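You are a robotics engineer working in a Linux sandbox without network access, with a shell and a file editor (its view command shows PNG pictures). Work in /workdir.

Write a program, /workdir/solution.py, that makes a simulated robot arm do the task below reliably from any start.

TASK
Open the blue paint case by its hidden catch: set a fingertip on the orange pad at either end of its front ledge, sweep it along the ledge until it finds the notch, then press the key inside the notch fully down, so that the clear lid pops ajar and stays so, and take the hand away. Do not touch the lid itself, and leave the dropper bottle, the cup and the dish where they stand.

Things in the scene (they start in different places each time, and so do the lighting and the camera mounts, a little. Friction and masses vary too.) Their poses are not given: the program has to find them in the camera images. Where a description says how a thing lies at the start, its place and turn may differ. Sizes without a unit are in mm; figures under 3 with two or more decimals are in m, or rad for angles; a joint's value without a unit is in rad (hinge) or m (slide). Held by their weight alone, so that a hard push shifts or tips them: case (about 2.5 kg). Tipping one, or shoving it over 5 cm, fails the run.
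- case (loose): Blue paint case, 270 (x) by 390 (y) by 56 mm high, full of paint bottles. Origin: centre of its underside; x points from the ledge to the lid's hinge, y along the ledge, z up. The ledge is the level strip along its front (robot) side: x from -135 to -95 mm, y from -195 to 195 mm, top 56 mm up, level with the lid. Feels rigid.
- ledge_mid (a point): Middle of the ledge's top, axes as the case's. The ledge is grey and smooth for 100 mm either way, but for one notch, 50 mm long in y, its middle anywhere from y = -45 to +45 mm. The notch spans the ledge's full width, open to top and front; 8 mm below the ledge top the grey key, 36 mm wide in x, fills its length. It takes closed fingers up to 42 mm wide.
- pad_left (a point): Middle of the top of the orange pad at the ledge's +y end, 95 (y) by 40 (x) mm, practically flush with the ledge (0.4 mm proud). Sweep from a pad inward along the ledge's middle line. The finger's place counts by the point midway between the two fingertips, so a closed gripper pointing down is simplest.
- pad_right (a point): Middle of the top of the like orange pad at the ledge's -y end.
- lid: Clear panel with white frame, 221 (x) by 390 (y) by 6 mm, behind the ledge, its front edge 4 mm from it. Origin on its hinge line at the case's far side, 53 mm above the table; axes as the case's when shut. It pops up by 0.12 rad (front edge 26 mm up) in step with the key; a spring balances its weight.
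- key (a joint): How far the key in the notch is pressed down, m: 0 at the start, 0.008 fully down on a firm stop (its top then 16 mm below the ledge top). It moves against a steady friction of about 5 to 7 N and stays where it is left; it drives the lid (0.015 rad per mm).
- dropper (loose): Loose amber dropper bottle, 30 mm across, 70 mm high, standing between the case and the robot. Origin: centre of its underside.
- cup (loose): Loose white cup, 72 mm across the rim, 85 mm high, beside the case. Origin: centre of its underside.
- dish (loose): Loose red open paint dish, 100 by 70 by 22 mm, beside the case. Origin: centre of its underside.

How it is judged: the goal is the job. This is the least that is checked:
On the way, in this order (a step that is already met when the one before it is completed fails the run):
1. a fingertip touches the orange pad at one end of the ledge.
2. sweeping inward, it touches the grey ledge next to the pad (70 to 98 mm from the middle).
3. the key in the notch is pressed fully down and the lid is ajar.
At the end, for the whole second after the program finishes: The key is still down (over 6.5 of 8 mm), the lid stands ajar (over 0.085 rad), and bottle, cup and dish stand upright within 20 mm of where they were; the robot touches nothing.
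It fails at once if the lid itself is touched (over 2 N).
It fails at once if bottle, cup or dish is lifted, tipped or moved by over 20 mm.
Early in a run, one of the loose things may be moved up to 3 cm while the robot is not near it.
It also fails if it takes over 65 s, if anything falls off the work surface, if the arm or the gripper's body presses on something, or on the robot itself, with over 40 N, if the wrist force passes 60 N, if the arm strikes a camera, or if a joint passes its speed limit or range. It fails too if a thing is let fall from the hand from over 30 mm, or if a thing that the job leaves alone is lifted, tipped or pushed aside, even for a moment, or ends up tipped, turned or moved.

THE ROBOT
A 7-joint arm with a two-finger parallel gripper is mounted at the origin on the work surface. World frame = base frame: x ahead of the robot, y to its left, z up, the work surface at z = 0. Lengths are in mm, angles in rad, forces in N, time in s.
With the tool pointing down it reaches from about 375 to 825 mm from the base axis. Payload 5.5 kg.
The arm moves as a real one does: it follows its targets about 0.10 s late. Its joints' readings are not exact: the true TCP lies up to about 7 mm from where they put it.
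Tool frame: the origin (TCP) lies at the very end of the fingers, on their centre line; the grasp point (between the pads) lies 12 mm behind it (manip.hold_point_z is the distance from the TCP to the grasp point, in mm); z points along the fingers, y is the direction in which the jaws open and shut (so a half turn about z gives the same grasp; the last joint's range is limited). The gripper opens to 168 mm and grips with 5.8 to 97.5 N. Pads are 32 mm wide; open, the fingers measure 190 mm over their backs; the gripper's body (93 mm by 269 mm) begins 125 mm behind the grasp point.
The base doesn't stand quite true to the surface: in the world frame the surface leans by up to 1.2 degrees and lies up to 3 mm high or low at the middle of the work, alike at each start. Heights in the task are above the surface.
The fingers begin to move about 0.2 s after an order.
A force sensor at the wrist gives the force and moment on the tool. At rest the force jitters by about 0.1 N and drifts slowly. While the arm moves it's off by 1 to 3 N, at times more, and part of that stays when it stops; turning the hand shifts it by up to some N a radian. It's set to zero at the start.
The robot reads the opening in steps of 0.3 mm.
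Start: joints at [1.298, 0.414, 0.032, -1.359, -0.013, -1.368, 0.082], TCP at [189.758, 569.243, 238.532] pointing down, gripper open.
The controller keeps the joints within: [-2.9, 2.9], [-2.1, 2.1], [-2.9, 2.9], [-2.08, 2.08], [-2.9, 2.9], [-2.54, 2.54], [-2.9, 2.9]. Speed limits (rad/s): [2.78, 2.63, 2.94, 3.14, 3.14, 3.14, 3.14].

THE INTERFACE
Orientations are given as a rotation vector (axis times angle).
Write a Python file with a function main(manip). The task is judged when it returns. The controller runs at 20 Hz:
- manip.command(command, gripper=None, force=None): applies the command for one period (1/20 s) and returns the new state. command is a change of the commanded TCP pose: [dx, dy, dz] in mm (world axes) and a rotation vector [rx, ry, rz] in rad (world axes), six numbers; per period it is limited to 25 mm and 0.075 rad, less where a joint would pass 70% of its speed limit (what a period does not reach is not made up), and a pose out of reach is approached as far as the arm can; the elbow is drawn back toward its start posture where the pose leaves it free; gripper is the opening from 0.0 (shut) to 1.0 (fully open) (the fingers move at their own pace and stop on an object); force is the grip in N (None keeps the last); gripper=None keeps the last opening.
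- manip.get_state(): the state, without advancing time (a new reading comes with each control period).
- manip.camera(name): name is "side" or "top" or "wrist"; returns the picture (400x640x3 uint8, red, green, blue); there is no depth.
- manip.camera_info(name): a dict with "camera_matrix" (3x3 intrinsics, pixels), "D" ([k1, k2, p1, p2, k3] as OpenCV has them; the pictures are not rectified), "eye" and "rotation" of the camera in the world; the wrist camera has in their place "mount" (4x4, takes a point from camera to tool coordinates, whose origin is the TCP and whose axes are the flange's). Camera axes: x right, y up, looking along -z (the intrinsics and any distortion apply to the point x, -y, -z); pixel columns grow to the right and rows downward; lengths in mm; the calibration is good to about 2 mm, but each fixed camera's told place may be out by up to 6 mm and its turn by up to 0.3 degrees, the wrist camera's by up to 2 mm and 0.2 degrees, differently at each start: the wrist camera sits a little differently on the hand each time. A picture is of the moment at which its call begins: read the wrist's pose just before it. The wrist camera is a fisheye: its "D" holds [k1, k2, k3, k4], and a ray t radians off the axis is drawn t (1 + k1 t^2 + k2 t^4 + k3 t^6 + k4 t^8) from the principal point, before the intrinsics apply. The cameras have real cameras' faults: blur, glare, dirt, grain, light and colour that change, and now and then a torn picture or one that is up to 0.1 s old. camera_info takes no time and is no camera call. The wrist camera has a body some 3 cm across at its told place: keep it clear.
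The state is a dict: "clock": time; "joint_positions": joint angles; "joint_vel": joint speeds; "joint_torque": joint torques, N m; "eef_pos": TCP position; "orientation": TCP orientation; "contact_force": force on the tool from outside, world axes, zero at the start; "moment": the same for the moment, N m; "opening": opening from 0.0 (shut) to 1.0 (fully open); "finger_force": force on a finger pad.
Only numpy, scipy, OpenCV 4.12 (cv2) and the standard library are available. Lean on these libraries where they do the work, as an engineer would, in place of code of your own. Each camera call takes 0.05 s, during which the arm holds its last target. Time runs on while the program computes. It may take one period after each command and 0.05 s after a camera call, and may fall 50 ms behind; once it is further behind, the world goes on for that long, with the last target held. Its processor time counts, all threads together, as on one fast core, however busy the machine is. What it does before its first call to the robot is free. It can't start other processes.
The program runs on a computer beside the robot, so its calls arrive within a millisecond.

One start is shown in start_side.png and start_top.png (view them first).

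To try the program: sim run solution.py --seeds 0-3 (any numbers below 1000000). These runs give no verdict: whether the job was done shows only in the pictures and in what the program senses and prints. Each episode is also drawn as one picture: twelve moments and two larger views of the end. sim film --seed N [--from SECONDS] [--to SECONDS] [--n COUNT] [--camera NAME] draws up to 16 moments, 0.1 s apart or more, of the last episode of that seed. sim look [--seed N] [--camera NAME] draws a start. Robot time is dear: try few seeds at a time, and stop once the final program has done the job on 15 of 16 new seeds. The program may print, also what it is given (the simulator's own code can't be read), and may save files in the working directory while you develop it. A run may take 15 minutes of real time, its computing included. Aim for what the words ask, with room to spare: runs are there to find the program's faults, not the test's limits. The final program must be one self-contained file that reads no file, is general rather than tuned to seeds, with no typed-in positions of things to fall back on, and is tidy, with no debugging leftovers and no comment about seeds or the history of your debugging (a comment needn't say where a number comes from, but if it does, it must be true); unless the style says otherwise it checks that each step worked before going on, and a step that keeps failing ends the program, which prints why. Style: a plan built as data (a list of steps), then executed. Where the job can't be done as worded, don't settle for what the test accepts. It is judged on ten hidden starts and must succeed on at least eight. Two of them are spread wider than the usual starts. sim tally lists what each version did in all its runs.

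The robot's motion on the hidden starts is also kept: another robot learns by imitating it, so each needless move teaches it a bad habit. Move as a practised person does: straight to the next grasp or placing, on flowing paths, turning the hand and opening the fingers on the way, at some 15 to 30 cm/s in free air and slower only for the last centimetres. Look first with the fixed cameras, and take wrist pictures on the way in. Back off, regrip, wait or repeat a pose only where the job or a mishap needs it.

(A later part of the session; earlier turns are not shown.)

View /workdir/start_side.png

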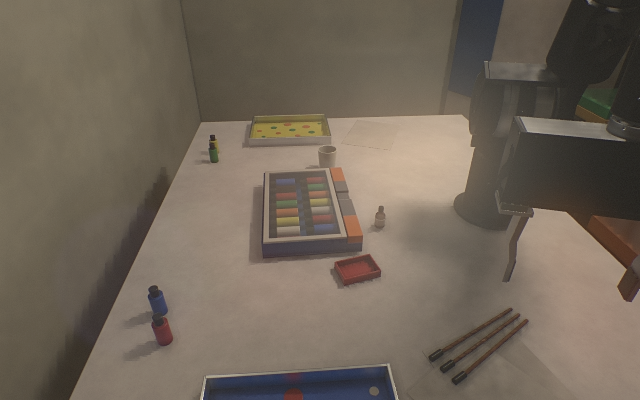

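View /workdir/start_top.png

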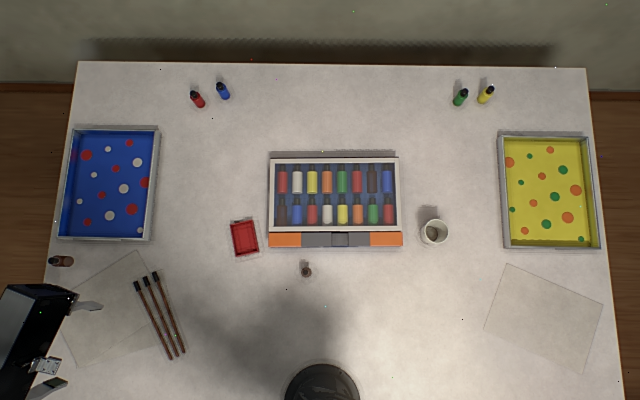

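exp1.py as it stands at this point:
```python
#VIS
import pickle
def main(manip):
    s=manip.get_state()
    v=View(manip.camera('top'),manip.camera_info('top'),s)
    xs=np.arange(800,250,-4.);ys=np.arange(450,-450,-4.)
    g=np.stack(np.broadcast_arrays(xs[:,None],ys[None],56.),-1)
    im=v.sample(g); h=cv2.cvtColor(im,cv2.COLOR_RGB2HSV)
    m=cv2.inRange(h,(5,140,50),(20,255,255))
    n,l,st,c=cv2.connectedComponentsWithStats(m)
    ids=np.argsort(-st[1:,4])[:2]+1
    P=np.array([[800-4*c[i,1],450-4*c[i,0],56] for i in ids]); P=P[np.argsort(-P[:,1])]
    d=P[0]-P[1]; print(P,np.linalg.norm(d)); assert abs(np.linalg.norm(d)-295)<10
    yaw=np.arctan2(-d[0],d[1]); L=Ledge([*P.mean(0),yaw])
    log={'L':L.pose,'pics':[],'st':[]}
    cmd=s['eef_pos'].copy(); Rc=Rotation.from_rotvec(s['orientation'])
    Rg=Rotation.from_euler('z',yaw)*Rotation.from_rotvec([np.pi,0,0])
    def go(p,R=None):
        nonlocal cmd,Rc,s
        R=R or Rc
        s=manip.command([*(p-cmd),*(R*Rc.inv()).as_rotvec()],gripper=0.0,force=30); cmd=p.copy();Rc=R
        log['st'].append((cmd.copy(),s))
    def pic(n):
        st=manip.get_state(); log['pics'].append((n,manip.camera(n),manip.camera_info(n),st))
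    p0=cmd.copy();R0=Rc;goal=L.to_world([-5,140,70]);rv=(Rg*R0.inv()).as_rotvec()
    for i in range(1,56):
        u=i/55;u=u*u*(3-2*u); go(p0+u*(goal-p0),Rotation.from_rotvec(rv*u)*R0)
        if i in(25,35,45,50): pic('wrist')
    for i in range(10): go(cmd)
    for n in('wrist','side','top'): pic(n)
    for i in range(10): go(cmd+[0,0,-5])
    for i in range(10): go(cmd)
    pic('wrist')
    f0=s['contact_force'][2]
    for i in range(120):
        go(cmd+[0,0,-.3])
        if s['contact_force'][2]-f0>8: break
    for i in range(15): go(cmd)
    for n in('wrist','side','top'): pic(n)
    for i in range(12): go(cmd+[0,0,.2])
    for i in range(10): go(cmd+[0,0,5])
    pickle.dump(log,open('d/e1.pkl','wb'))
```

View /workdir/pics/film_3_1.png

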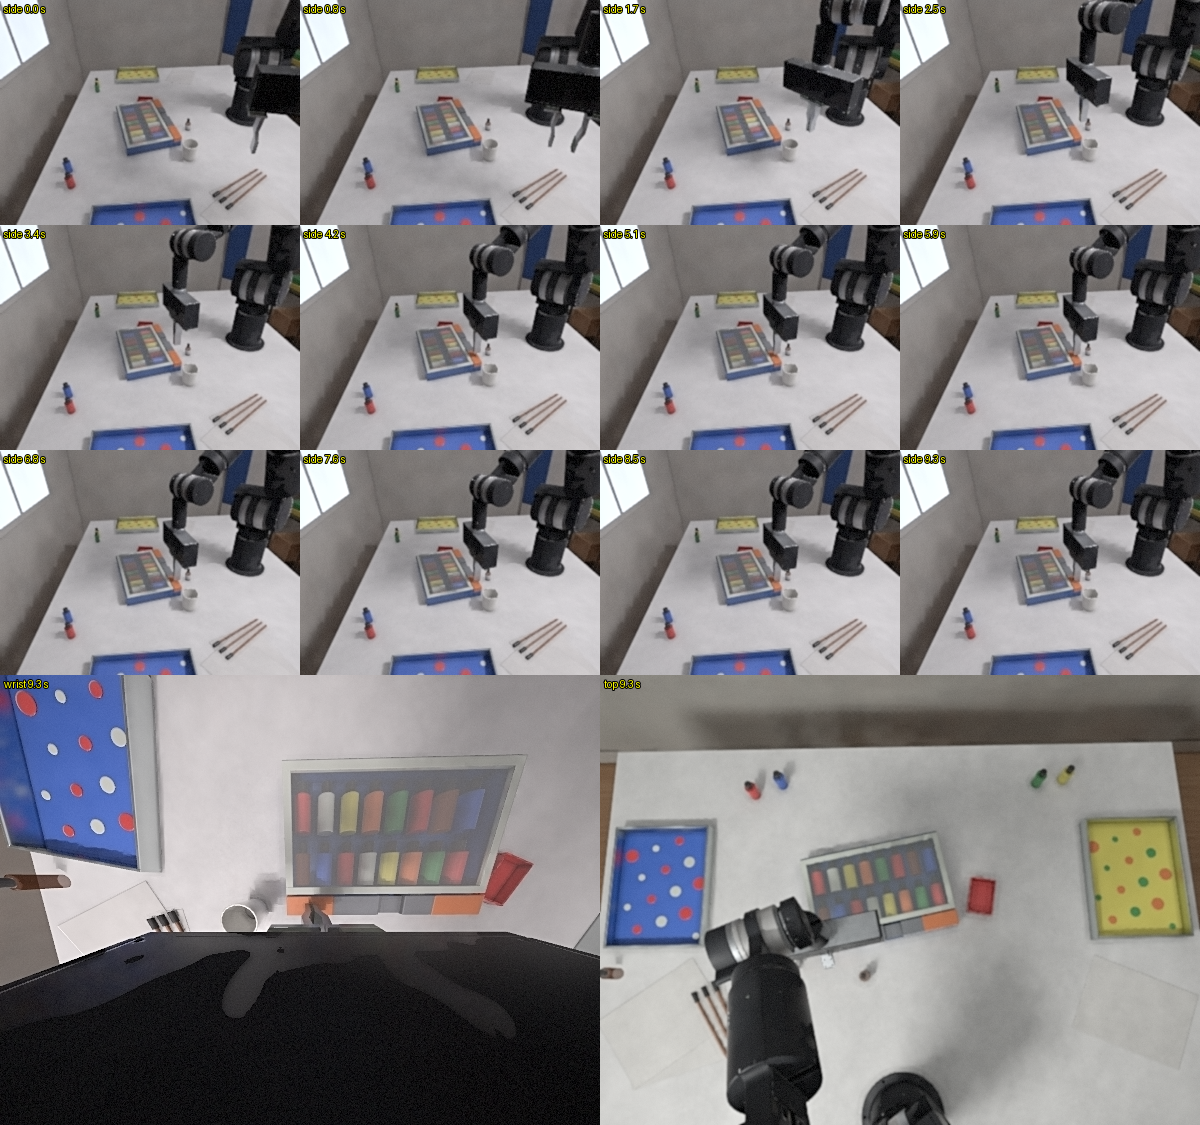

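```bash
cd /workdir; python3 - <<'E'
s=open('exp1.py').read()
a=s.index("    f0=s['contact_force'][2]")
s=s[:a]+'''    f0=s['contact_force'].copy()
    try:
        for i in range(400):
            go(cmd+[0,0,-.1 if cmd[2]<64 else -.3])
            if np.linalg.norm(s['contact_force']-f0)>3: break
        for i in range(10): go(cmd)
        for n in('wrist','side','top'): pic(n)
        pickle.dump(log,open('d/e1.pkl','wb'))
        for k in range(2):
            if np.linalg.norm(s['contact_force']-f0)>20: break
            go(cmd+[0,0,-.15])
            for i in range(10): go(cmd)
        for i in range(20): go(cmd+[0,0,.05])
        for i in range(10): go(cmd+[0,0,5])
    finally:
        pickle.dump(log,open('d/e1.pkl','wb'))
'''
open('exp1.py','w').write(s)
E
cat vis.py exp1.py > dev.py; sim run dev.py --seeds 1; python3 -c "
import pickle,numpy as np,cv2
np.set_printoptions(precision=2,suppress=True,linewidth=200)
l=pickle.load(open('d/e1.pkl','rb'));N=len(l['st'])
for i,(c,s) in enumerate(l['st']):
  if i%4==0 or i>N-75: print(i,round(s['clock'],2),c,s['eef_pos']-c,s['contact_force'],round(s['opening'],3))
print(s['joint_positions'])
im=[p[1] for p in l['pics']]
cv2.imwrite('m.png',np.vstack([np.hstack([im[a],im[b]]) for a,b in((0,1),(2,4),(7,8),(5,9))])[...,::-1])
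"
```

```text
seed 1: ran (15.25 s)
  peaks (forces smoothed over 0.04 s; joint_speed as a share of its limit): {'wrist_N': 50.62, 'joint_speed': 0.13}
  printed:
    [[ 443.03846154  185.88461538   56.        ]
     [ 500.72897196 -100.93457944   56.        ]] 292.5635751634358
seed 1 drawn, picture: /workdir/pics/film_4_1.png
1 run
0 0.1 [189.87 568.59 237.89] [-0.24  0.38  0.11] [ 0.2  -0.02  0.07] 1.001
4 0.3 [195.45 559.89 235.4 ] [-5.07  6.27  0.9 ] [-0.65  1.18  0.23] 0.972
8 0.5 [207.5  541.05 229.99] [-6.66  9.36  2.41] [-0.39  1.39  0.78] 0.729
12 0.7 [224.89 513.88 222.19] [-7.8  12.48  4.25] [-0.29  0.17 -1.15] 0.469
16 0.9 [246.46 480.18 212.52] [-9.41 14.96  5.05] [-1.03  0.32  0.03] 0.207
20 1.1 [271.05 441.75 201.49] [-10.7   16.8    5.73] [-2.79 -0.28 -0.1 ] 0.009
24 1.3 [297.52 400.39 189.62] [-11.49  17.87   6.16] [-2.42 -0.65  1.77] 0.002
28 1.55 [324.71 357.91 177.42] [-12.36  20.88   6.11] [-3.11  1.5   0.37] 0.002
32 1.75 [351.46 316.1  165.43] [-11.12  17.3    5.62] [-3.24 -0.61 -0.96] 0.002
36 2.0 [376.63 276.77 154.14] [-7.99 13.66  6.74] [-3.99  0.    0.15] 0.002
40 2.2 [399.07 241.72 144.08] [-9.32 16.37  6.21] [-2.66  0.06 -1.58] 0.002
44 2.4 [417.61 212.75 135.76] [-7.01 12.37  5.2 ] [-3.69 -1.75  1.17] 0.002
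48 2.65 [431.11 191.66 129.71] [-5.8   9.56  3.33] [-4.29  0.27  0.83] 0.002
52 2.9 [438.41 180.25 126.43] [-3.45  2.22  0.76] [-5.22  0.03 -0.14] 0.002
56 3.1 [439.38 178.74 126.  ] [-0.69 -1.32 -0.09] [-4.83 -0.86  0.1 ] 0.002
60 3.3 [439.38 178.74 126.  ] [ 0.2   1.09 -0.6 ] [-5.04 -0.43 -0.22] 0.002
64 3.5 [439.38 178.74 126.  ] [1.26 1.15 0.89] [-4.82 -0.21  0.02] 0.002
68 3.85 [439.38 178.74 106.  ] [ 2.41  0.67 12.49] [-4.29  0.12  0.11] 0.002
72 4.05 [439.38 178.74  86.  ] [ 0.16 -0.25  9.25] [-4.74  0.36 -0.1 ] 0.002
76 4.25 [439.38 178.74  76.  ] [-0.89 -0.71  0.4 ] [-4.96 -1.22 -2.05] 0.002
80 4.45 [439.38 178.74  76.  ] [-0.86 -0.14 -1.27] [-5.08 -0.55 -0.03] 0.002
84 4.65 [439.38 178.74  76.  ] [-0.05  1.09  0.  ] [-4.51 -0.82  0.28] 0.002
88 4.9 [439.38 178.74  74.8 ] [0.17 0.52 1.14] [-4.94 -0.52  0.27] 0.002
92 5.1 [439.38 178.74  73.6 ] [0.22 0.49 1.32] [-4.84 -0.21 -0.23] 0.002
96 5.3 [439.38 178.74  72.4 ] [0.38 0.48 1.6 ] [-4.78 -0.58  0.18] 0.002
100 5.5 [439.38 178.74  71.2 ] [0.52 0.59 1.92] [-4.79 -0.66  0.21] 0.002
104 5.7 [439.38 178.74  70.  ] [0.55 0.59 1.95] [-4.9  -0.52 -0.02] 0.002
108 5.9 [439.38 178.74  68.8 ] [0.2  0.33 1.22] [-4.99 -0.35  0.11] 0.002
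112 6.1 [439.38 178.74  67.6 ] [0.14 0.27 1.07] [-5.   -0.34  0.31] 0.002
116 6.3 [439.38 178.74  66.4 ] [0.14 0.28 1.06] [-4.87 -0.49 -0.06] 0.002
120 6.5 [439.38 178.74  65.2 ] [0.13 0.26 1.04] [-4.87 -0.58 -0.01] 0.002
124 6.7 [439.38 178.74  64.  ] [0.13 0.26 1.04] [-5.06 -0.75  0.27] 0.002
128 6.9 [439.38 178.74  63.4 ] [0.07 0.23 0.64] [-4.84 -0.38 -0.03] 0.002
132 7.1 [439.38 178.74  63.  ] [0.11 0.24 0.64] [-4.72 -0.42  0.12] 0.002
136 7.3 [439.38 178.74  62.6 ] [0.1  0.24 0.63] [-4.83 -0.59 -0.11] 0.002
140 7.5 [439.38 178.74  62.2 ] [0.1  0.25 0.64] [-4.84 -0.38  0.39] 0.002
144 7.7 [439.38 178.74  61.8 ] [0.11 0.25 0.66] [-4.69 -0.65  0.1 ] 0.002
148 7.9 [439.38 178.74  61.4 ] [0.12 0.26 0.7 ] [-4.78 -0.48  0.24] 0.002
152 8.1 [439.38 178.74  61.  ] [0.15 0.27 0.74] [-4.79 -0.53  0.38] 0.002
156 8.3 [439.38 178.74  60.6 ] [0.17 0.29 0.79] [-4.8  -0.45  0.36] 0.002
160 8.5 [439.38 178.74  60.2 ] [0.2  0.32 0.85] [-4.45 -0.45  0.27] 0.002
164 8.7 [439.38 178.74  59.8 ] [0.12 0.26 0.7 ] [-4.88 -0.43  0.21] 0.002
168 8.9 [439.38 178.74  59.4 ] [0.11 0.24 0.66] [-4.81 -0.43  0.37] 0.002
172 9.1 [439.38 178.74  59.  ] [0.13 0.26 0.7 ] [-4.94 -0.46  0.16] 0.002
176 9.3 [439.38 178.74  58.6 ] [0.13 0.26 0.7 ] [-4.69 -0.36  0.39] 0.002
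180 9.5 [439.38 178.74  58.2 ] [0.13 0.26 0.7 ] [-4.78 -0.35  0.11] 0.002
184 9.7 [439.38 178.74  57.8 ] [0.13 0.27 0.7 ] [-4.76 -0.47  0.32] 0.002
188 9.9 [439.38 178.74  57.4 ] [0.13 0.26 0.7 ] [-4.88 -0.58  0.32] 0.002
192 10.1 [439.38 178.74  57.  ] [0.13 0.26 0.7 ] [-4.87 -0.4   0.06] 0.002
193 10.15 [439.38 178.74  56.9 ] [0.13 0.26 0.7 ] [-4.79 -0.47  0.3 ] 0.002
194 10.2 [439.38 178.74  56.8 ] [0.13 0.26 0.7 ] [-4.67 -0.6   0.42] 0.002
195 10.25 [439.38 178.74  56.7 ] [0.13 0.26 0.7 ] [-4.74 -0.6   0.24] 0.002
196 10.3 [439.38 178.74  56.6 ] [0.13 0.26 0.7 ] [-4.68 -0.61  0.23] 0.002
197 10.35 [439.38 178.74  56.5 ] [0.13 0.26 0.7 ] [-4.9  -0.67  0.32] 0.002
198 10.4 [439.38 178.74  56.4 ] [0.13 0.26 0.7 ] [-4.66 -0.33  0.2 ] 0.002
199 10.45 [439.38 178.74  56.3 ] [0.13 0.26 0.7 ] [-4.71 -0.33  0.41] 0.002
200 10.5 [439.38 178.74  56.2 ] [0.12 0.27 0.7 ] [-4.76 -0.55  0.22] 0.002
201 10.55 [439.38 178.74  56.1 ] [0.12 0.26 0.7 ] [-4.57 -0.51  0.19] 0.002
202 10.6 [439.38 178.74  56.  ] [0.13 0.26 0.7 ] [-4.5  -0.57  0.26] 0.002
203 10.65 [439.38 178.74  55.9 ] [0.12 0.26 0.7 ] [-4.7  -0.46  0.31] 0.002
204 10.7 [439.38 178.74  55.8 ] [0.12 0.27 0.7 ] [-4.71 -0.52  0.4 ] 0.002
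205 10.75 [439.38 178.74  55.7 ] [0.12 0.26 0.7 ] [-4.59 -0.33  0.18] 0.002
206 10.8 [439.38 178.74  55.6 ] [0.13 0.26 0.7 ] [-4.88 -0.45  0.13] 0.002
207 10.85 [439.38 178.74  55.5 ] [0.13 0.26 0.7 ] [-4.83 -0.32  0.28] 0.002
208 10.9 [439.38 178.74  55.4 ] [0.12 0.26 0.7 ] [-4.56 -0.47  0.42] 0.002
209 10.95 [439.38 178.74  55.3 ] [0.13 0.26 0.7 ] [-4.56 -0.31  0.38] 0.002
210 11.0 [439.38 178.74  55.2 ] [0.13 0.26 0.7 ] [-4.67 -0.75  0.16] 0.002
211 11.05 [439.38 178.74  55.1 ] [0.13 0.26 0.7 ] [-4.73 -0.35  0.24] 0.002
212 11.1 [439.38 178.74  55.  ] [0.13 0.26 0.7 ] [-4.63 -0.52  0.32] 0.002
213 11.15 [439.38 178.74  54.9 ] [0.13 0.27 0.7 ] [-4.6  -0.44 -0.11] 0.002
214 11.2 [439.38 178.74  54.8 ] [0.13 0.26 0.7 ] [-4.51 -0.47  0.17] 0.002
215 11.25 [439.38 178.74  54.7 ] [0.12 0.26 0.69] [-4.56 -0.44  0.28] 0.002
216 11.3 [439.38 178.74  54.6 ] [0.13 0.26 0.7 ] [-4.75 -0.42 -0.06] 0.002
217 11.35 [439.38 178.74  54.5 ] [0.13 0.26 0.7 ] [-4.44 -0.44 -0.1 ] 0.002
218 11.4 [439.38 178.74  54.4 ] [0.12 0.26 0.7 ] [-4.5  -0.52  0.19] 0.002
219 11.45 [439.38 178.74  54.3 ] [0.13 0.26 0.7 ] [-4.51 -0.6   0.08] 0.002
220 11.5 [439.38 178.74  54.2 ] [0.12 0.26 0.7 ] [-4.6  -0.56  0.03] 0.002
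221 11.55 [439.38 178.74  54.1 ] [0.13 0.26 0.7 ] [-4.46 -0.54  0.2 ] 0.002
222 11.6 [439.38 178.74  54.  ] [0.13 0.26 0.7 ] [-4.69 -0.42  0.13] 0.002
223 11.65 [439.38 178.74  53.9 ] [0.13 0.27 0.7 ] [-4.55 -0.61  0.07] 0.002
224 11.7 [439.38 178.74  53.8 ] [0.12 0.26 0.7 ] [-4.71 -0.72  0.08] 0.002
225 11.75 [439.38 178.74  53.7 ] [0.13 0.26 0.7 ] [-4.63 -0.42  1.41] 0.002
226 11.8 [439.38 178.74  53.6 ] [0.14 0.26 0.75] [-5.54 -0.49  5.01] 0.002
227 11.85 [439.38 178.74  53.6 ] [0.14 0.26 0.74] [-6.05 -0.59  6.85] 0.002
228 11.9 [439.38 178.74  53.6 ] [0.14 0.25 0.72] [-6.47 -0.24  8.49] 0.002
229 11.95 [439.38 178.74  53.6 ] [0.14 0.26 0.71] [-7.07 -0.56  9.83] 0.002
230 12.0 [439.38 178.74  53.6 ] [0.15 0.26 0.7 ] [-7.2  -0.76 11.1 ] 0.002
231 12.05 [439.38 178.74  53.6 ] [0.15 0.26 0.69] [-7.95 -0.54 12.82] 0.002
232 12.1 [439.38 178.74  53.6 ] [0.15 0.26 0.68] [-8.35 -0.38 14.19] 0.002
233 12.15 [439.38 178.74  53.6 ] [0.15 0.26 0.67] [-8.99 -0.42 15.84] 0.002
234 12.2 [439.38 178.74  53.6 ] [0.16 0.26 0.66] [-9.42 -0.35 17.38] 0.002
235 12.25 [439.38 178.74  53.6 ] [0.15 0.26 0.65] [-9.88 -0.41 19.38] 0.002
236 12.3 [439.38 178.74  53.6 ] [0.16 0.26 0.64] [-10.64  -0.28  21.25] 0.002
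237 12.5 [439.38 178.74  53.65] [0.17 0.26 0.58] [-11.79  -0.53  24.31] 0.002
238 12.55 [439.38 178.74  53.7 ] [0.17 0.26 0.53] [-11.86  -0.62  24.46] 0.002
239 12.6 [439.38 178.74  53.75] [0.16 0.26 0.48] [-11.88  -0.69  24.51] 0.002
240 12.65 [439.38 178.74  53.8 ] [0.17 0.26 0.43] [-12.21  -0.3   24.89] 0.002
241 12.7 [439.38 178.74  53.85] [0.17 0.27 0.37] [-13.52  -1.06  27.37] 0.002
242 12.75 [439.38 178.74  53.9 ] [0.18 0.26 0.3 ] [-15.    -1.39  29.93] 0.002
243 12.8 [439.38 178.74  53.95] [0.18 0.26 0.24] [-15.79  -1.18  32.28] 0.002
244 12.85 [439.38 178.74  54.  ] [0.19 0.26 0.19] [-16.6   -0.97  34.23] 0.002
245 12.9 [439.38 178.74  54.05] [0.18 0.27 0.13] [-17.4   -1.05  35.79] 0.002
246 12.95 [439.38 178.74  54.1 ] [0.26 0.29 0.09] [-14.89  -0.04  35.1 ] 0.002
247 13.0 [439.38 178.74  54.15] [0.26 0.3  0.03] [-15.78  -0.59  36.41] 0.002
248 13.05 [439.38 178.74  54.2 ] [ 0.27  0.29 -0.03] [-16.91  -0.63  38.35] 0.002
249 13.1 [439.38 178.74  54.25] [ 0.27  0.3  -0.08] [-17.52  -0.76  39.99] 0.002
250 13.15 [439.38 178.74  54.3 ] [ 0.27  0.29 -0.14] [-18.53  -0.77  41.59] 0.002
251 13.2 [439.38 178.74  54.35] [ 0.27  0.29 -0.2 ] [-19.26  -0.96  43.4 ] 0.002
252 13.25 [439.38 178.74  54.4 ] [ 0.28  0.3  -0.25] [-19.96  -0.86  45.04] 0.002
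253 13.3 [439.38 178.74  54.45] [ 0.3   0.3  -0.31] [-20.56  -0.67  46.56] 0.002
254 13.35 [439.38 178.74  54.5 ] [ 0.37  0.32 -0.35] [-17.41   0.5   45.26] 0.002
255 13.4 [439.38 178.74  54.55] [ 0.38  0.32 -0.41] [-18.49   0.03  47.16] 0.002
256 13.45 [439.38 178.74  54.6 ] [ 0.37  0.32 -0.47] [-19.28  -0.27  48.88] 0.002
257 13.5 [439.38 178.74  59.6 ] [ 0.36  0.31 -5.42] [-14.35   1.83  36.62] 0.002
258 13.55 [439.38 178.74  64.6 ] [ 0.12  0.01 -9.8 ] [-3.33 -0.1  -0.72] 0.002
259 13.6 [439.38 178.74  69.6 ] [ -1.72  -1.18 -12.74] [-5.19 -1.56 -1.56] 0.002
260 13.65 [439.38 178.74  74.6 ] [ -3.07  -1.81 -13.79] [-4.99 -0.97 -1.87] 0.002
261 13.7 [439.38 178.74  79.6 ] [ -2.77  -1.55 -13.19] [-5.43 -1.07 -1.81] 0.002
262 13.75 [439.38 178.74  84.6 ] [ -1.51  -0.79 -11.79] [-3.66 -1.    0.38] 0.002
263 13.8 [439.38 178.74  89.6 ] [ -0.31   0.04 -10.32] [-4.1  -1.25 -0.12] 0.002
264 13.85 [439.38 178.74  94.6 ] [ 0.4   0.55 -9.19] [-4.    0.1  -0.98] 0.002
265 13.9 [439.38 178.74  99.6 ] [ 0.66  0.63 -8.48] [-4.19 -0.55  0.26] 0.002
266 13.95 [439.38 178.74 104.6 ] [ 0.65  0.47 -8.14] [-5.25 -0.14 -0.03] 0.002
[ 0.62  0.35 -0.18 -1.86  0.08 -0.94  0.21]
```

View /workdir/m.png

```bash
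cd /workdir; python3 -c "
import pickle,numpy as np,cv2
np.set_printoptions(precision=2,suppress=True,linewidth=200)
l=pickle.load(open('d/e1.pkl','rb'));N=len(l['st'])
for i,(c,s) in enumerate(l['st']):
  if 60<i<92 or i in(200,210,220) or i>222: print(i,round(s['clock'],2),c[2].round(2),s['eef_pos']-c,s['contact_force'],s['moment'],s['joint_torque'],s['joint_vel']*100)
im=[p[1] for p in l['pics']]
z=lambda a:cv2.resize(a,None,fx=6,fy=6,interpolation=cv2.INTER_CUBIC)
cv2.imwrite('w.png',np.vstack([z(im[7][170:270,280:480]),np.hstack([z(im[8][170:270,320:420]),z(im[5][150:250,320:420])])])[...,::-1])
"
```

View /workdir/w.png

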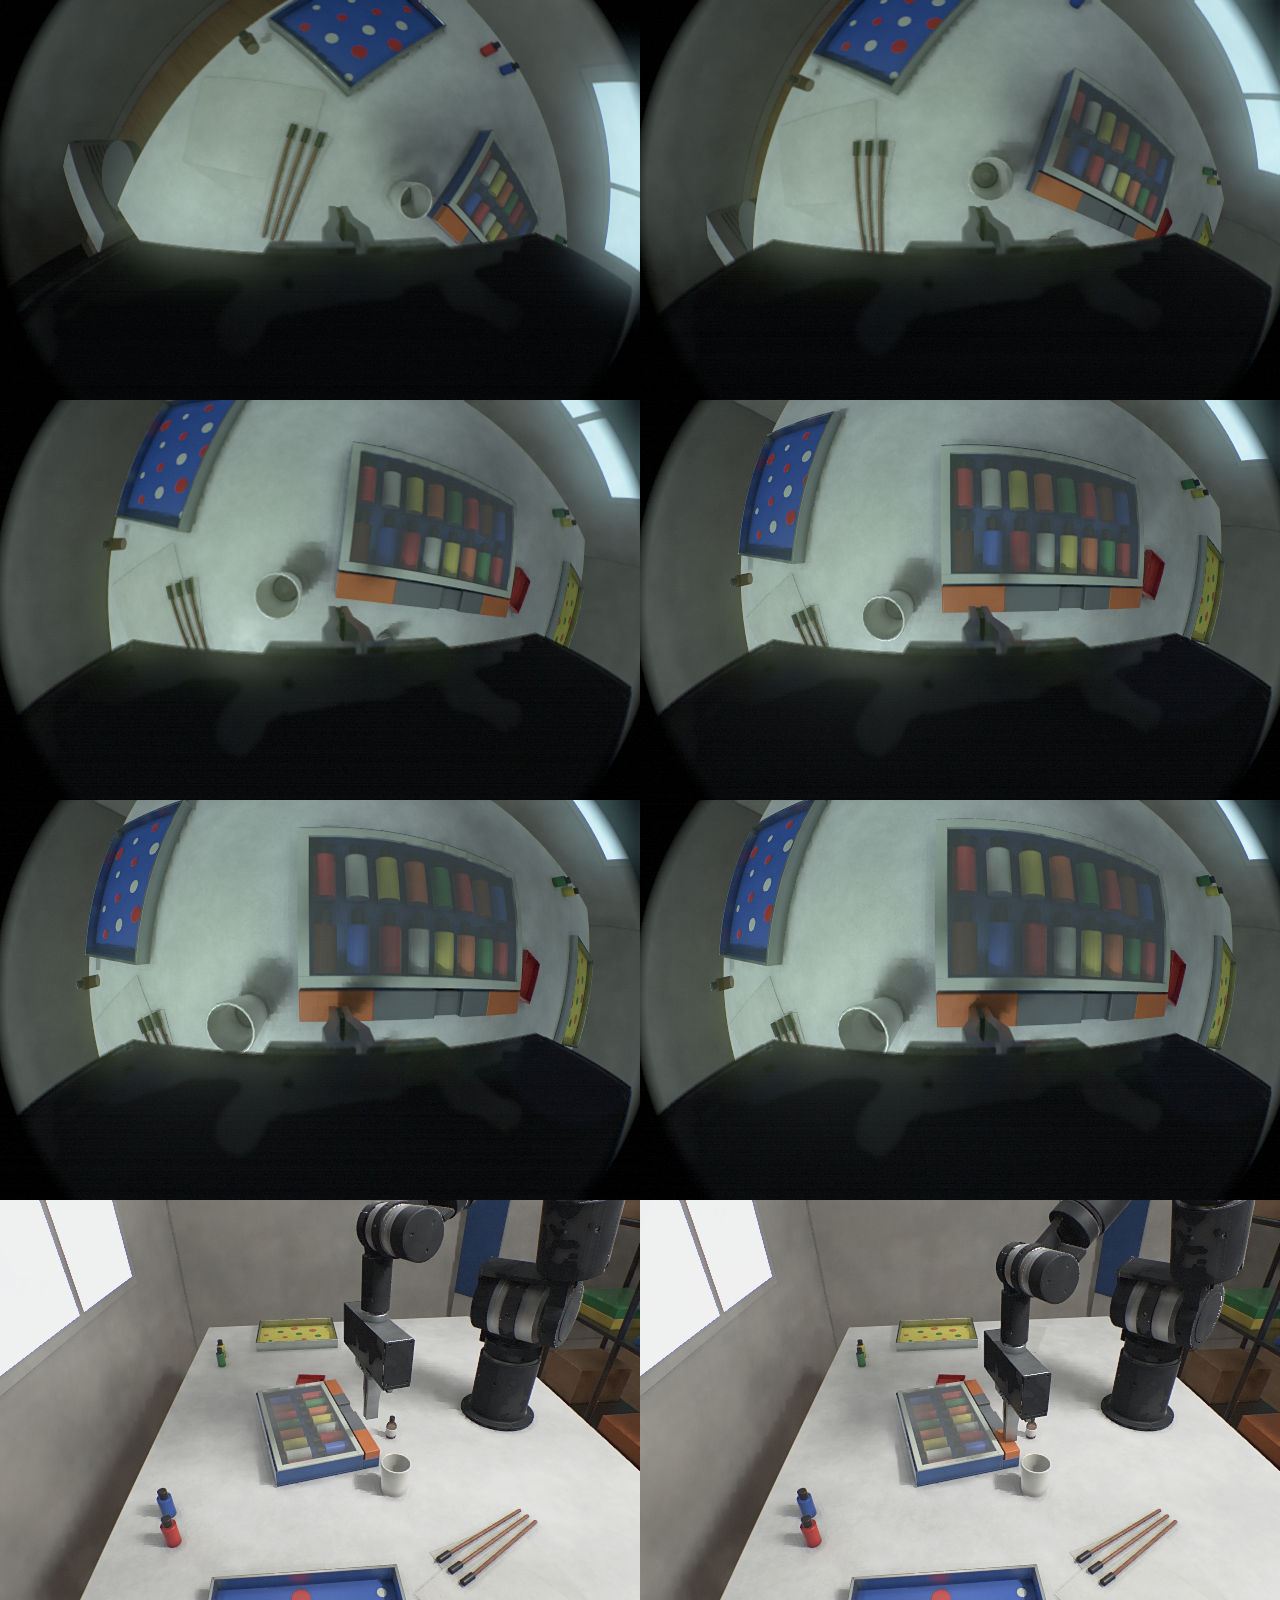

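```text
61 3.35 126.0 [ 0.73  1.29 -0.15] [-5.23 -0.9  -0.16] [-0.    0.01 -0.02] [-17.   -83.39   7.01  16.02  -4.57   3.71   0.54] [-4.3  -3.05  5.48 -0.09 -3.4   0.32  2.61]
62 3.4 126.0 [1.27 1.42 0.4 ] [-4.54 -0.46  0.43] [-0.   -0.01 -0.01] [-16.47 -79.51   7.7   13.49  -4.52   3.63   0.54] [-4.44 -3.42  5.42 -0.77 -3.23  0.29  2.47]
63 3.45 126.0 [1.45 1.35 0.77] [-4.77 -0.07  0.34] [ 0.    0.01 -0.02] [-16.03 -76.63   7.97  13.98  -4.51   3.63   0.55] [-4.46 -3.31  5.32 -2.11 -3.    0.24  2.24]
64 3.5 126.0 [1.26 1.15 0.89] [-4.82 -0.21  0.02] [-0.  0. -0.] [-15.79 -75.26   7.98  15.17  -4.52   3.69   0.53] [-4.38 -2.89  5.37 -2.73 -2.89  0.13  2.19]
65 3.7 121.0 [0.65 0.68 5.69] [-5.4  -0.42  0.14] [-0.01  0.09 -0.02] [-21.08 -49.25  10.3    9.86  -4.23   4.94   0.48] [-0.5  -0.08  0.14 -1.94 -0.03  5.59  0.03]
66 3.75 116.0 [1.75 0.94 9.78] [-3.54 -0.12  1.45] [-0.01 -0.01 -0.01] [-26.05  -4.91  15.38   6.15  -3.04   4.59   0.2 ] [-2.79  1.37  2.8  -7.71 -0.04 17.25 -0.03]
67 3.8 111.0 [ 2.57  1.03 12.03] [-3.68 -0.35  1.5 ] [ 0.   -0.02 -0.02] [-23.34   8.6   14.1    8.83  -1.27   4.14  -0.24] [ -5.01   6.     5.84 -12.56  -0.1   21.7    0.07]
68 3.85 106.0 [ 2.41  0.67 12.49] [-4.29  0.12  0.11] [-0.01  0.01 -0.02] [-19.41   1.69  10.37  12.88   1.04   4.15  -0.64] [ -6.12  10.76   7.4  -14.61  -0.03  22.93  -2.58]
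69 3.9 101.0 [ 1.76  0.14 11.87] [-5.56 -0.61  0.16] [-0.06  0.01 -0.01] [-16.56 -12.14   7.49  15.33   2.34   4.18  -0.52] [ -6.34  13.91   7.45 -14.29   2.61  23.45  -3.42]
70 3.95 96.0 [ 0.95 -0.01 10.84] [-6.07 -0.83 -1.87] [-0.01  0.05 -0.02] [-15.22 -24.78   6.23  15.9    1.76   4.19  -0.54] [ -6.29  15.3    6.77 -13.11   4.59  23.81  -3.28]
71 4.0 91.0 [ 0.4  -0.11  9.9 ] [-5.31 -0.15 -0.79] [-0.01  0.03 -0.02] [-14.85 -32.88   6.17  15.43   1.68   4.15  -0.54] [ -5.86  15.15   6.02 -11.97   4.23  23.81  -3.29]
72 4.05 86.0 [ 0.16 -0.25  9.25] [-4.74  0.36 -0.1 ] [-0.02  0.04 -0.01] [-14.89 -36.22   6.7   14.71   1.73   4.13  -0.54] [ -5.42  14.5    5.44 -11.33   4.02  23.87  -3.44]
73 4.1 81.0 [ 0.09 -0.31  8.91] [-5.14 -0.32 -0.44] [-0.04  0.02 -0.02] [-15.1  -36.21   7.23  14.11   1.77   4.09  -0.54] [ -5.18  13.74   5.11 -10.88   4.09  23.8   -3.43]
74 4.15 76.0 [ 0.1  -0.31  8.79] [-4.38 -0.85  0.23] [-0.03  0.02 -0.02] [-15.37 -34.51   7.5   13.74   1.8    4.1   -0.55] [ -4.93  13.17   5.19 -10.78   4.04  23.69  -3.47]
75 4.2 76.0 [-0.02 -0.32  3.92] [-4.4  -0.65 -1.03] [ 0.02 -0.04 -0.01] [-11.82 -57.36   5.4   18.07   1.44   2.88  -0.5 ] [-4.45 11.67  4.9  -9.45  3.06 18.13 -2.21]
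76 4.25 76.0 [-0.89 -0.71  0.4 ] [-4.96 -1.22 -2.05] [-0.03  0.03 -0.02] [ -9.95 -77.11   3.46  20.87   1.4    3.24  -0.52] [-3.06  6.58  3.61 -5.05  0.67  6.73 -0.4 ]
77 4.3 76.0 [-1.36 -0.9  -1.06] [-5.19 -0.55 -1.13] [-0.04  0.06 -0.01] [-11.64 -71.1    4.21  18.67   1.21   3.71  -0.49] [-1.87  1.13  2.3  -1.08 -0.06  2.47  0.03]
78 4.35 76.0 [-1.07 -0.62 -1.2 ] [-4.78 -0.17  0.24] [ 0.01 -0.01 -0.01] [-14.18 -74.55   6.17  16.82   0.55   3.5   -0.36] [-1.22  0.22  1.47 -0.16 -0.02  1.26  0.01]
79 4.4 76.0 [-0.91 -0.39 -1.26] [-5.   -0.44  0.14] [-0.01  0.01 -0.02] [-15.67 -84.86   7.47  16.43  -0.34   3.62  -0.15] [-1.12  0.01  1.53  0.01 -0.03  0.33 -0.05]
80 4.45 76.0 [-0.86 -0.14 -1.27] [-5.08 -0.55 -0.03] [-0.02  0.01 -0.03] [-16.16 -88.78   7.74  15.77  -1.38   3.69   0.1 ] [-1.21 -0.73  1.76  0.06 -0.02  0.04  0.03]
81 4.5 76.0 [-0.76  0.23 -1.1 ] [-4.79 -0.26  0.25] [-0.02  0.01 -0.02] [-16.23 -87.6    7.46  14.89  -2.58   3.7    0.39] [-1.28 -1.51  2.09 -0.03 -0.08  0.16  0.05]
82 4.55 76.0 [-0.59  0.66 -0.78] [-4.49 -0.41  0.11] [-0.02  0.01 -0.  ] [-16.13 -84.72   7.12  13.82  -3.95   3.68   0.61] [-1.53 -2.08  2.2   0.06 -0.    0.04  1.55]
83 4.6 76.0 [-0.36  1.06 -0.38] [-4.63 -0.33  0.01] [ 0.03  0.02 -0.03] [-16.08 -82.01   6.88  12.57  -4.81   3.71   0.52] [-1.5  -2.15  2.19  0.01 -1.34  0.1   1.63]
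84 4.65 76.0 [-0.05  1.09  0.  ] [-4.51 -0.82  0.28] [-0.02 -0.01 -0.01] [-15.96 -80.15   6.86  12.7   -4.41   3.65   0.54] [-1.56 -1.98  2.02 -0.62 -2.41  0.16  1.33]
85 4.75 75.7 [0.06 0.86 0.68] [-4.81 -0.23  0.17] [-0.01 -0.   -0.02] [-15.11 -77.23   6.45  13.53  -4.39   3.78   0.55] [-0.94 -0.99  1.09 -0.75 -1.04  0.32  0.74]
86 4.8 75.4 [0.12 0.72 0.97] [-4.74 -0.23  0.38] [-0.01  0.02 -0.01] [-16.76 -77.66   8.04  13.2   -4.41   3.77   0.55] [-1.18 -0.4   1.26 -0.84 -1.2   1.09  0.83]
87 4.85 75.1 [0.17 0.6  1.09] [-4.55 -0.35  0.11] [-0.01  0.01 -0.01] [-16.75 -78.34   8.35  13.28  -4.38   3.73   0.54] [-1.46  0.    1.75 -1.16 -1.19  1.4   0.73]
88 4.9 74.8 [0.17 0.52 1.14] [-4.94 -0.52  0.27] [-0.    0.01 -0.02] [-16.22 -77.02   7.86  13.52  -4.38   3.73   0.54] [-1.6  -0.02  2.03 -1.2  -0.95  1.41  0.75]
89 4.95 74.5 [0.15 0.49 1.17] [-4.93 -0.76  0.06] [-0.01  0.01 -0.03] [-15.81 -75.54   7.29  13.66  -4.4    3.74   0.55] [-1.64  0.    2.25 -1.24 -1.03  1.58  0.82]
90 5.0 74.2 [0.15 0.49 1.2 ] [-5.02 -0.79  0.2 ] [-0.    0.02 -0.03] [-15.62 -73.82   6.99  13.65  -4.39   3.74   0.53] [-1.62 -0.03  2.1  -1.08 -0.96  1.4   0.74]
91 5.05 73.9 [0.18 0.5  1.26] [-5.04 -0.51  0.11] [-0.02  0.01 -0.03] [-15.54 -71.86   6.94  13.62  -4.41   3.73   0.54] [-1.54 -0.03  2.02 -1.09 -0.87  1.55  0.72]
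200 10.5 56.2 [0.12 0.27 0.7 ] [-4.76 -0.55  0.22] [-0.02 -0.   -0.  ] [-15.56 -36.37   7.5   12.78  -4.34   3.72   0.53] [-0.34  0.09  0.59 -0.38 -0.21  0.58  0.17]
210 11.0 55.2 [0.13 0.26 0.7 ] [-4.67 -0.75  0.16] [-0.03  0.01 -0.01] [-15.54 -36.42   7.51  12.74  -4.35   3.71   0.54] [-0.39  0.18  0.45 -0.19 -0.17  0.47  0.18]
220 11.5 54.2 [0.12 0.26 0.7 ] [-4.6  -0.56  0.03] [-0.02 -0.01 -0.02] [-15.53 -36.48   7.52  12.69  -4.33   3.72   0.53] [-0.29  0.16  0.48 -0.25 -0.18  0.47  0.12]
223 11.65 53.9 [0.13 0.27 0.7 ] [-4.55 -0.61  0.07] [-0.01  0.01 -0.01] [-15.53 -36.51   7.52  12.68  -4.34   3.72   0.53] [-0.41  0.28  0.51 -0.31 -0.14  0.47  0.22]
224 11.7 53.8 [0.12 0.26 0.7 ] [-4.71 -0.72  0.08] [-0.02  0.03 -0.01] [-15.53 -36.53   7.52  12.67  -4.34   3.71   0.55] [-0.34  0.05  0.46 -0.22 -0.11  0.43  0.11]
225 11.75 53.7 [0.13 0.26 0.7 ] [-4.63 -0.42  1.41] [-0.02  0.03 -0.  ] [-15.54 -36.43   7.54  12.58  -4.3    3.73   0.54] [-0.32  0.14  0.38 -0.23 -0.11  0.51  0.14]
226 11.8 53.6 [0.14 0.26 0.75] [-5.54 -0.49  5.01] [-0.02  0.21 -0.01] [-15.66 -35.4    7.66  11.92  -4.28   4.     0.53] [-0.33  0.06  0.44 -0.03 -0.22  0.06  0.14]
227 11.85 53.6 [0.14 0.26 0.74] [-6.05 -0.59  6.85] [-0.06  0.36 -0.03] [-15.73 -34.85   7.81  11.5   -4.25   4.28   0.54] [-0.37 -0.11  0.31 -0.11 -0.2  -0.1   0.09]
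228 11.9 53.6 [0.14 0.25 0.72] [-6.47 -0.24  8.49] [-0.04  0.42 -0.03] [-15.82 -35.47   7.89  11.35  -4.25   4.37   0.53] [-0.22 -0.07  0.32  0.05 -0.26 -0.04  0.23]
229 11.95 53.6 [0.14 0.26 0.71] [-7.07 -0.56  9.83] [-0.05  0.57 -0.04] [-15.92 -36.07   7.97  11.17  -4.24   4.41   0.53] [-0.15 -0.05  0.33  0.1  -0.13 -0.18  0.13]
230 12.0 53.6 [0.15 0.26 0.7 ] [-7.2  -0.76 11.1 ] [-0.06  0.68 -0.04] [-16.03 -36.63   8.03  11.05  -4.25   4.43   0.52] [-0.23 -0.03  0.41 -0.14 -0.14  0.07  0.2 ]
231 12.05 53.6 [0.15 0.26 0.69] [-7.95 -0.54 12.82] [-0.06  0.81 -0.05] [-16.12 -37.14   8.09  10.89  -4.25   4.45   0.52] [-0.29 -0.01  0.24  0.06 -0.25 -0.15  0.23]
232 12.1 53.6 [0.15 0.26 0.68] [-8.35 -0.38 14.19] [-0.09  0.95 -0.03] [-16.19 -37.64   8.15  10.77  -4.25   4.46   0.51] [-0.26  0.02  0.34 -0.09 -0.27 -0.06  0.13]
233 12.15 53.6 [0.15 0.26 0.67] [-8.99 -0.42 15.84] [-0.11  1.07 -0.06] [-16.28 -38.12   8.24  10.61  -4.25   4.48   0.51] [-0.34 -0.02  0.24 -0.02 -0.27 -0.    0.2 ]
234 12.2 53.6 [0.16 0.26 0.66] [-9.42 -0.35 17.38] [-0.12  1.22 -0.05] [-16.37 -38.59   8.3   10.47  -4.25   4.5    0.51] [-0.21 -0.04  0.41  0.08 -0.26 -0.15  0.23]
235 12.25 53.6 [0.15 0.26 0.65] [-9.88 -0.41 19.38] [-0.14  1.38 -0.06] [-16.45 -39.07   8.37  10.33  -4.27   4.51   0.5 ] [-0.21 -0.08  0.35 -0.01 -0.21 -0.1   0.2 ]
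236 12.3 53.6 [0.16 0.26 0.64] [-10.64  -0.28  21.25] [-0.15  1.55 -0.07] [-16.56 -39.55   8.44  10.19  -4.27   4.53   0.49] [-0.27  0.05  0.33  0.06 -0.3  -0.1   0.31]
237 12.5 53.65 [0.17 0.26 0.58] [-11.79  -0.53  24.31] [-0.2   1.87 -0.07] [-16.94 -40.27   8.76  10.07  -4.33   4.5    0.5 ] [ 0.    0.07  0.02 -0.01 -0.04  0.08  0.03]
238 12.55 53.7 [0.17 0.26 0.53] [-11.86  -0.62  24.46] [-0.2   1.88 -0.07] [-17.79 -41.48   9.44  10.03  -4.46   4.42   0.5 ] [-0.02 -0.03 -0.02  0.05 -0.02  0.01  0.18]
239 12.6 53.75 [0.16 0.26 0.48] [-11.88  -0.69  24.51] [-0.18  1.88 -0.05] [-18.62 -42.7   10.19  10.02  -4.6    4.31   0.5 ] [-0.03  0.04  0.03 -0.02  0.1  -0.05  0.22]
240 12.65 53.8 [0.17 0.26 0.43] [-12.21  -0.3   24.89] [-0.14  1.97 -0.06] [-18.37 -43.85   9.84  10.01  -4.42   4.21   0.5 ] [-0.18  0.02  0.39 -0.01 -0.64 -0.19  0.2 ]
241 12.7 53.85 [0.17 0.27 0.37] [-13.52  -1.06  27.37] [-0.34  2.31 -0.08] [-17.17 -44.98   8.68   9.98  -4.29   4.08   0.49] [-0.31 -0.05  0.62 -0.08 -0.55 -0.08  0.3 ]
242 12.75 53.9 [0.18 0.26 0.3 ] [-15.    -1.39  29.93] [-0.42  2.67 -0.09] [-16.8  -46.09   8.57   9.97  -4.3    3.97   0.47] [-0.41 -0.08  0.4  -0.01 -0.28 -0.07  0.21]
243 12.8 53.95 [0.18 0.26 0.24] [-15.79  -1.18  32.28] [-0.4   2.95 -0.09] [-16.9  -47.2    8.81   9.95  -4.39   3.86   0.49] [-0.34 -0.03  0.34 -0.   -0.18  0.01  0.2 ]
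244 12.85 54.0 [0.19 0.26 0.19] [-16.6   -0.97  34.23] [-0.4   3.18 -0.1 ] [-17.18 -48.31   8.98   9.94  -4.47   3.73   0.48] [-0.28  0.02  0.3  -0.04 -0.11 -0.05  0.17]
245 12.9 54.05 [0.18 0.27 0.13] [-17.4   -1.05  35.79] [-0.41  3.39 -0.09] [-17.41 -49.41   9.07   9.92  -4.51   3.63   0.48] [-0.26 -0.07  0.34 -0.07 -0.13 -0.06  0.27]
246 12.95 54.1 [0.26 0.29 0.09] [-14.89  -0.04  35.1 ] [-0.18  2.74 -0.1 ] [-17.52 -50.52   9.08   9.92  -4.45   3.5    0.48] [-0.26 -0.05  0.26  0.04 -0.43 -0.01  0.22]
247 13.0 54.15 [0.26 0.3  0.03] [-15.78  -0.59  36.41] [-0.2   2.92 -0.1 ] [-17.57 -51.61   8.87   9.9   -4.43   3.39   0.48] [-0.2  -0.03  0.36 -0.03 -0.29 -0.07  0.29]
248 13.05 54.2 [ 0.27  0.29 -0.03] [-16.91  -0.63  38.35] [-0.27  3.17 -0.08] [-17.62 -52.7    8.93   9.88  -4.43   3.26   0.47] [-0.22 -0.02  0.3  -0.02 -0.34 -0.14  0.18]
249 13.1 54.25 [ 0.27  0.3  -0.08] [-17.52  -0.76  39.99] [-0.28  3.39 -0.11] [-17.72 -53.8    9.05   9.88  -4.48   3.15   0.48] [-0.27 -0.03  0.32  0.08 -0.12 -0.1   0.24]
250 13.15 54.3 [ 0.27  0.29 -0.14] [-18.53  -0.77  41.59] [-0.3   3.6  -0.09] [-17.84 -54.89   9.15   9.86  -4.51   3.04   0.49] [-0.17 -0.01  0.29 -0.03 -0.23  0.04  0.29]
251 13.2 54.35 [ 0.27  0.29 -0.2 ] [-19.26  -0.96  43.4 ] [-0.31  3.82 -0.09] [-17.95 -55.98   9.22   9.85  -4.54   2.91   0.49] [-0.21 -0.02  0.31 -0.07 -0.19 -0.02  0.23]
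252 13.25 54.4 [ 0.28  0.3  -0.25] [-19.96  -0.86  45.04] [-0.35  4.05 -0.1 ] [-18.08 -57.08   9.28   9.84  -4.57   2.8    0.49] [-0.26 -0.09  0.28 -0.03 -0.11  0.1   0.18]
253 13.3 54.45 [ 0.3   0.3  -0.31] [-20.56  -0.67  46.56] [-0.32  4.05 -0.09] [-18.19 -58.16   9.35   9.83  -4.6    2.67   0.49] [-0.23 -0.05  0.27  0.1  -0.37  0.7   0.19]
254 13.35 54.5 [ 0.37  0.32 -0.35] [-17.41   0.5   45.26] [-0.01  3.36 -0.1 ] [-18.19 -59.26   9.09   9.81  -4.52   2.56   0.47] [-0.26  0.04  0.32 -0.03 -0.29  0.02  0.19]
255 13.4 54.55 [ 0.38  0.32 -0.41] [-18.49   0.03  47.16] [-0.11  3.61 -0.1 ] [-18.19 -60.35   9.07   9.81  -4.47   2.44   0.47] [-0.19 -0.01  0.3  -0.   -0.23 -0.06  0.19]
256 13.45 54.6 [ 0.37  0.32 -0.47] [-19.28  -0.27  48.88] [-0.16  3.86 -0.1 ] [-18.28 -61.43   9.2    9.8   -4.52   2.33   0.47] [-0.17  0.03  0.35  0.03 -0.07 -0.15  0.17]
257 13.5 59.6 [ 0.36  0.31 -5.42] [-14.35   1.83  36.62] [ 0.44  2.46 -0.07] [-15.32 -89.15   7.47  16.31  -4.95  -0.4    0.53] [ 0.01 -0.86  0.27 -0.11 -0.8  -0.6   0.9 ]
258 13.55 64.6 [ 0.12  0.01 -9.8 ] [-3.33 -0.1  -0.72] [ 0.03 -0.16 -0.02] [  -7.92 -121.23    3.58   30.92   -4.86   -5.78    0.56] [-0.   -5.11 -0.05  0.17 -3.65 -9.4   2.61]
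259 13.6 69.6 [ -1.72  -1.18 -12.74] [-5.19 -1.56 -1.56] [-0.06  0.04 -0.01] [  -1.2  -123.93   -0.65   39.59   -4.41   -4.63    0.55] [  0.08 -10.26  -0.01   3.4   -3.98 -21.95   3.17]
260 13.65 74.6 [ -3.07  -1.81 -13.79] [-4.99 -0.97 -1.87] [-0.06  0.11 -0.01] [   5.93 -116.82   -5.6    40.07   -4.55   -4.01    0.55] [ -0.01 -14.94  -0.02   8.86  -3.82 -26.03   3.44]
261 13.7 79.6 [ -2.77  -1.55 -13.19] [-5.43 -1.07 -1.81] [-0.04  0.05 -0.  ] [  13.36 -101.24  -10.82   36.19   -4.52   -4.03    0.55] [ -0.04 -17.94  -0.02  12.42  -4.06 -25.61   3.49]
262 13.75 84.6 [ -1.51  -0.79 -11.79] [-3.66 -1.    0.38] [-0.01 -0.01 -0.01] [ 20.4  -86.62 -16.21  32.65  -4.42  -4.24   0.55] [  0.18 -18.81  -0.03  13.36  -4.22 -25.18   3.51]
263 13.8 89.6 [ -0.31   0.04 -10.32] [-4.1  -1.25 -0.12] [ 0.01 -0.02 -0.02] [ 21.36 -77.14 -20.5   31.22  -4.39  -4.33   0.53] [  1.14 -18.13  -0.47  12.76  -4.06 -25.19   3.54]
264 13.85 94.6 [ 0.4   0.55 -9.19] [-4.    0.1  -0.98] [ 0.   -0.01 -0.  ] [ 19.63 -73.11 -20.13  31.5   -4.46  -4.3    0.53] [  2.04 -16.8   -1.83  11.7   -3.9  -25.26   3.64]
265 13.9 99.6 [ 0.66  0.63 -8.48] [-4.19 -0.55  0.26] [-0.01  0.01 -0.01] [ 17.84 -72.98 -18.09  32.53  -4.45  -4.22   0.53] [  2.45 -15.3   -2.43  11.02  -3.9  -25.08   3.44]
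266 13.95 104.6 [ 0.65  0.47 -8.14] [-5.25 -0.14 -0.03] [-0.01  0.01 -0.02] [ 16.66 -74.85 -16.34  33.53  -4.46  -4.18   0.54] [  2.43 -13.97  -2.17  10.92  -3.96 -24.81   3.47]
```

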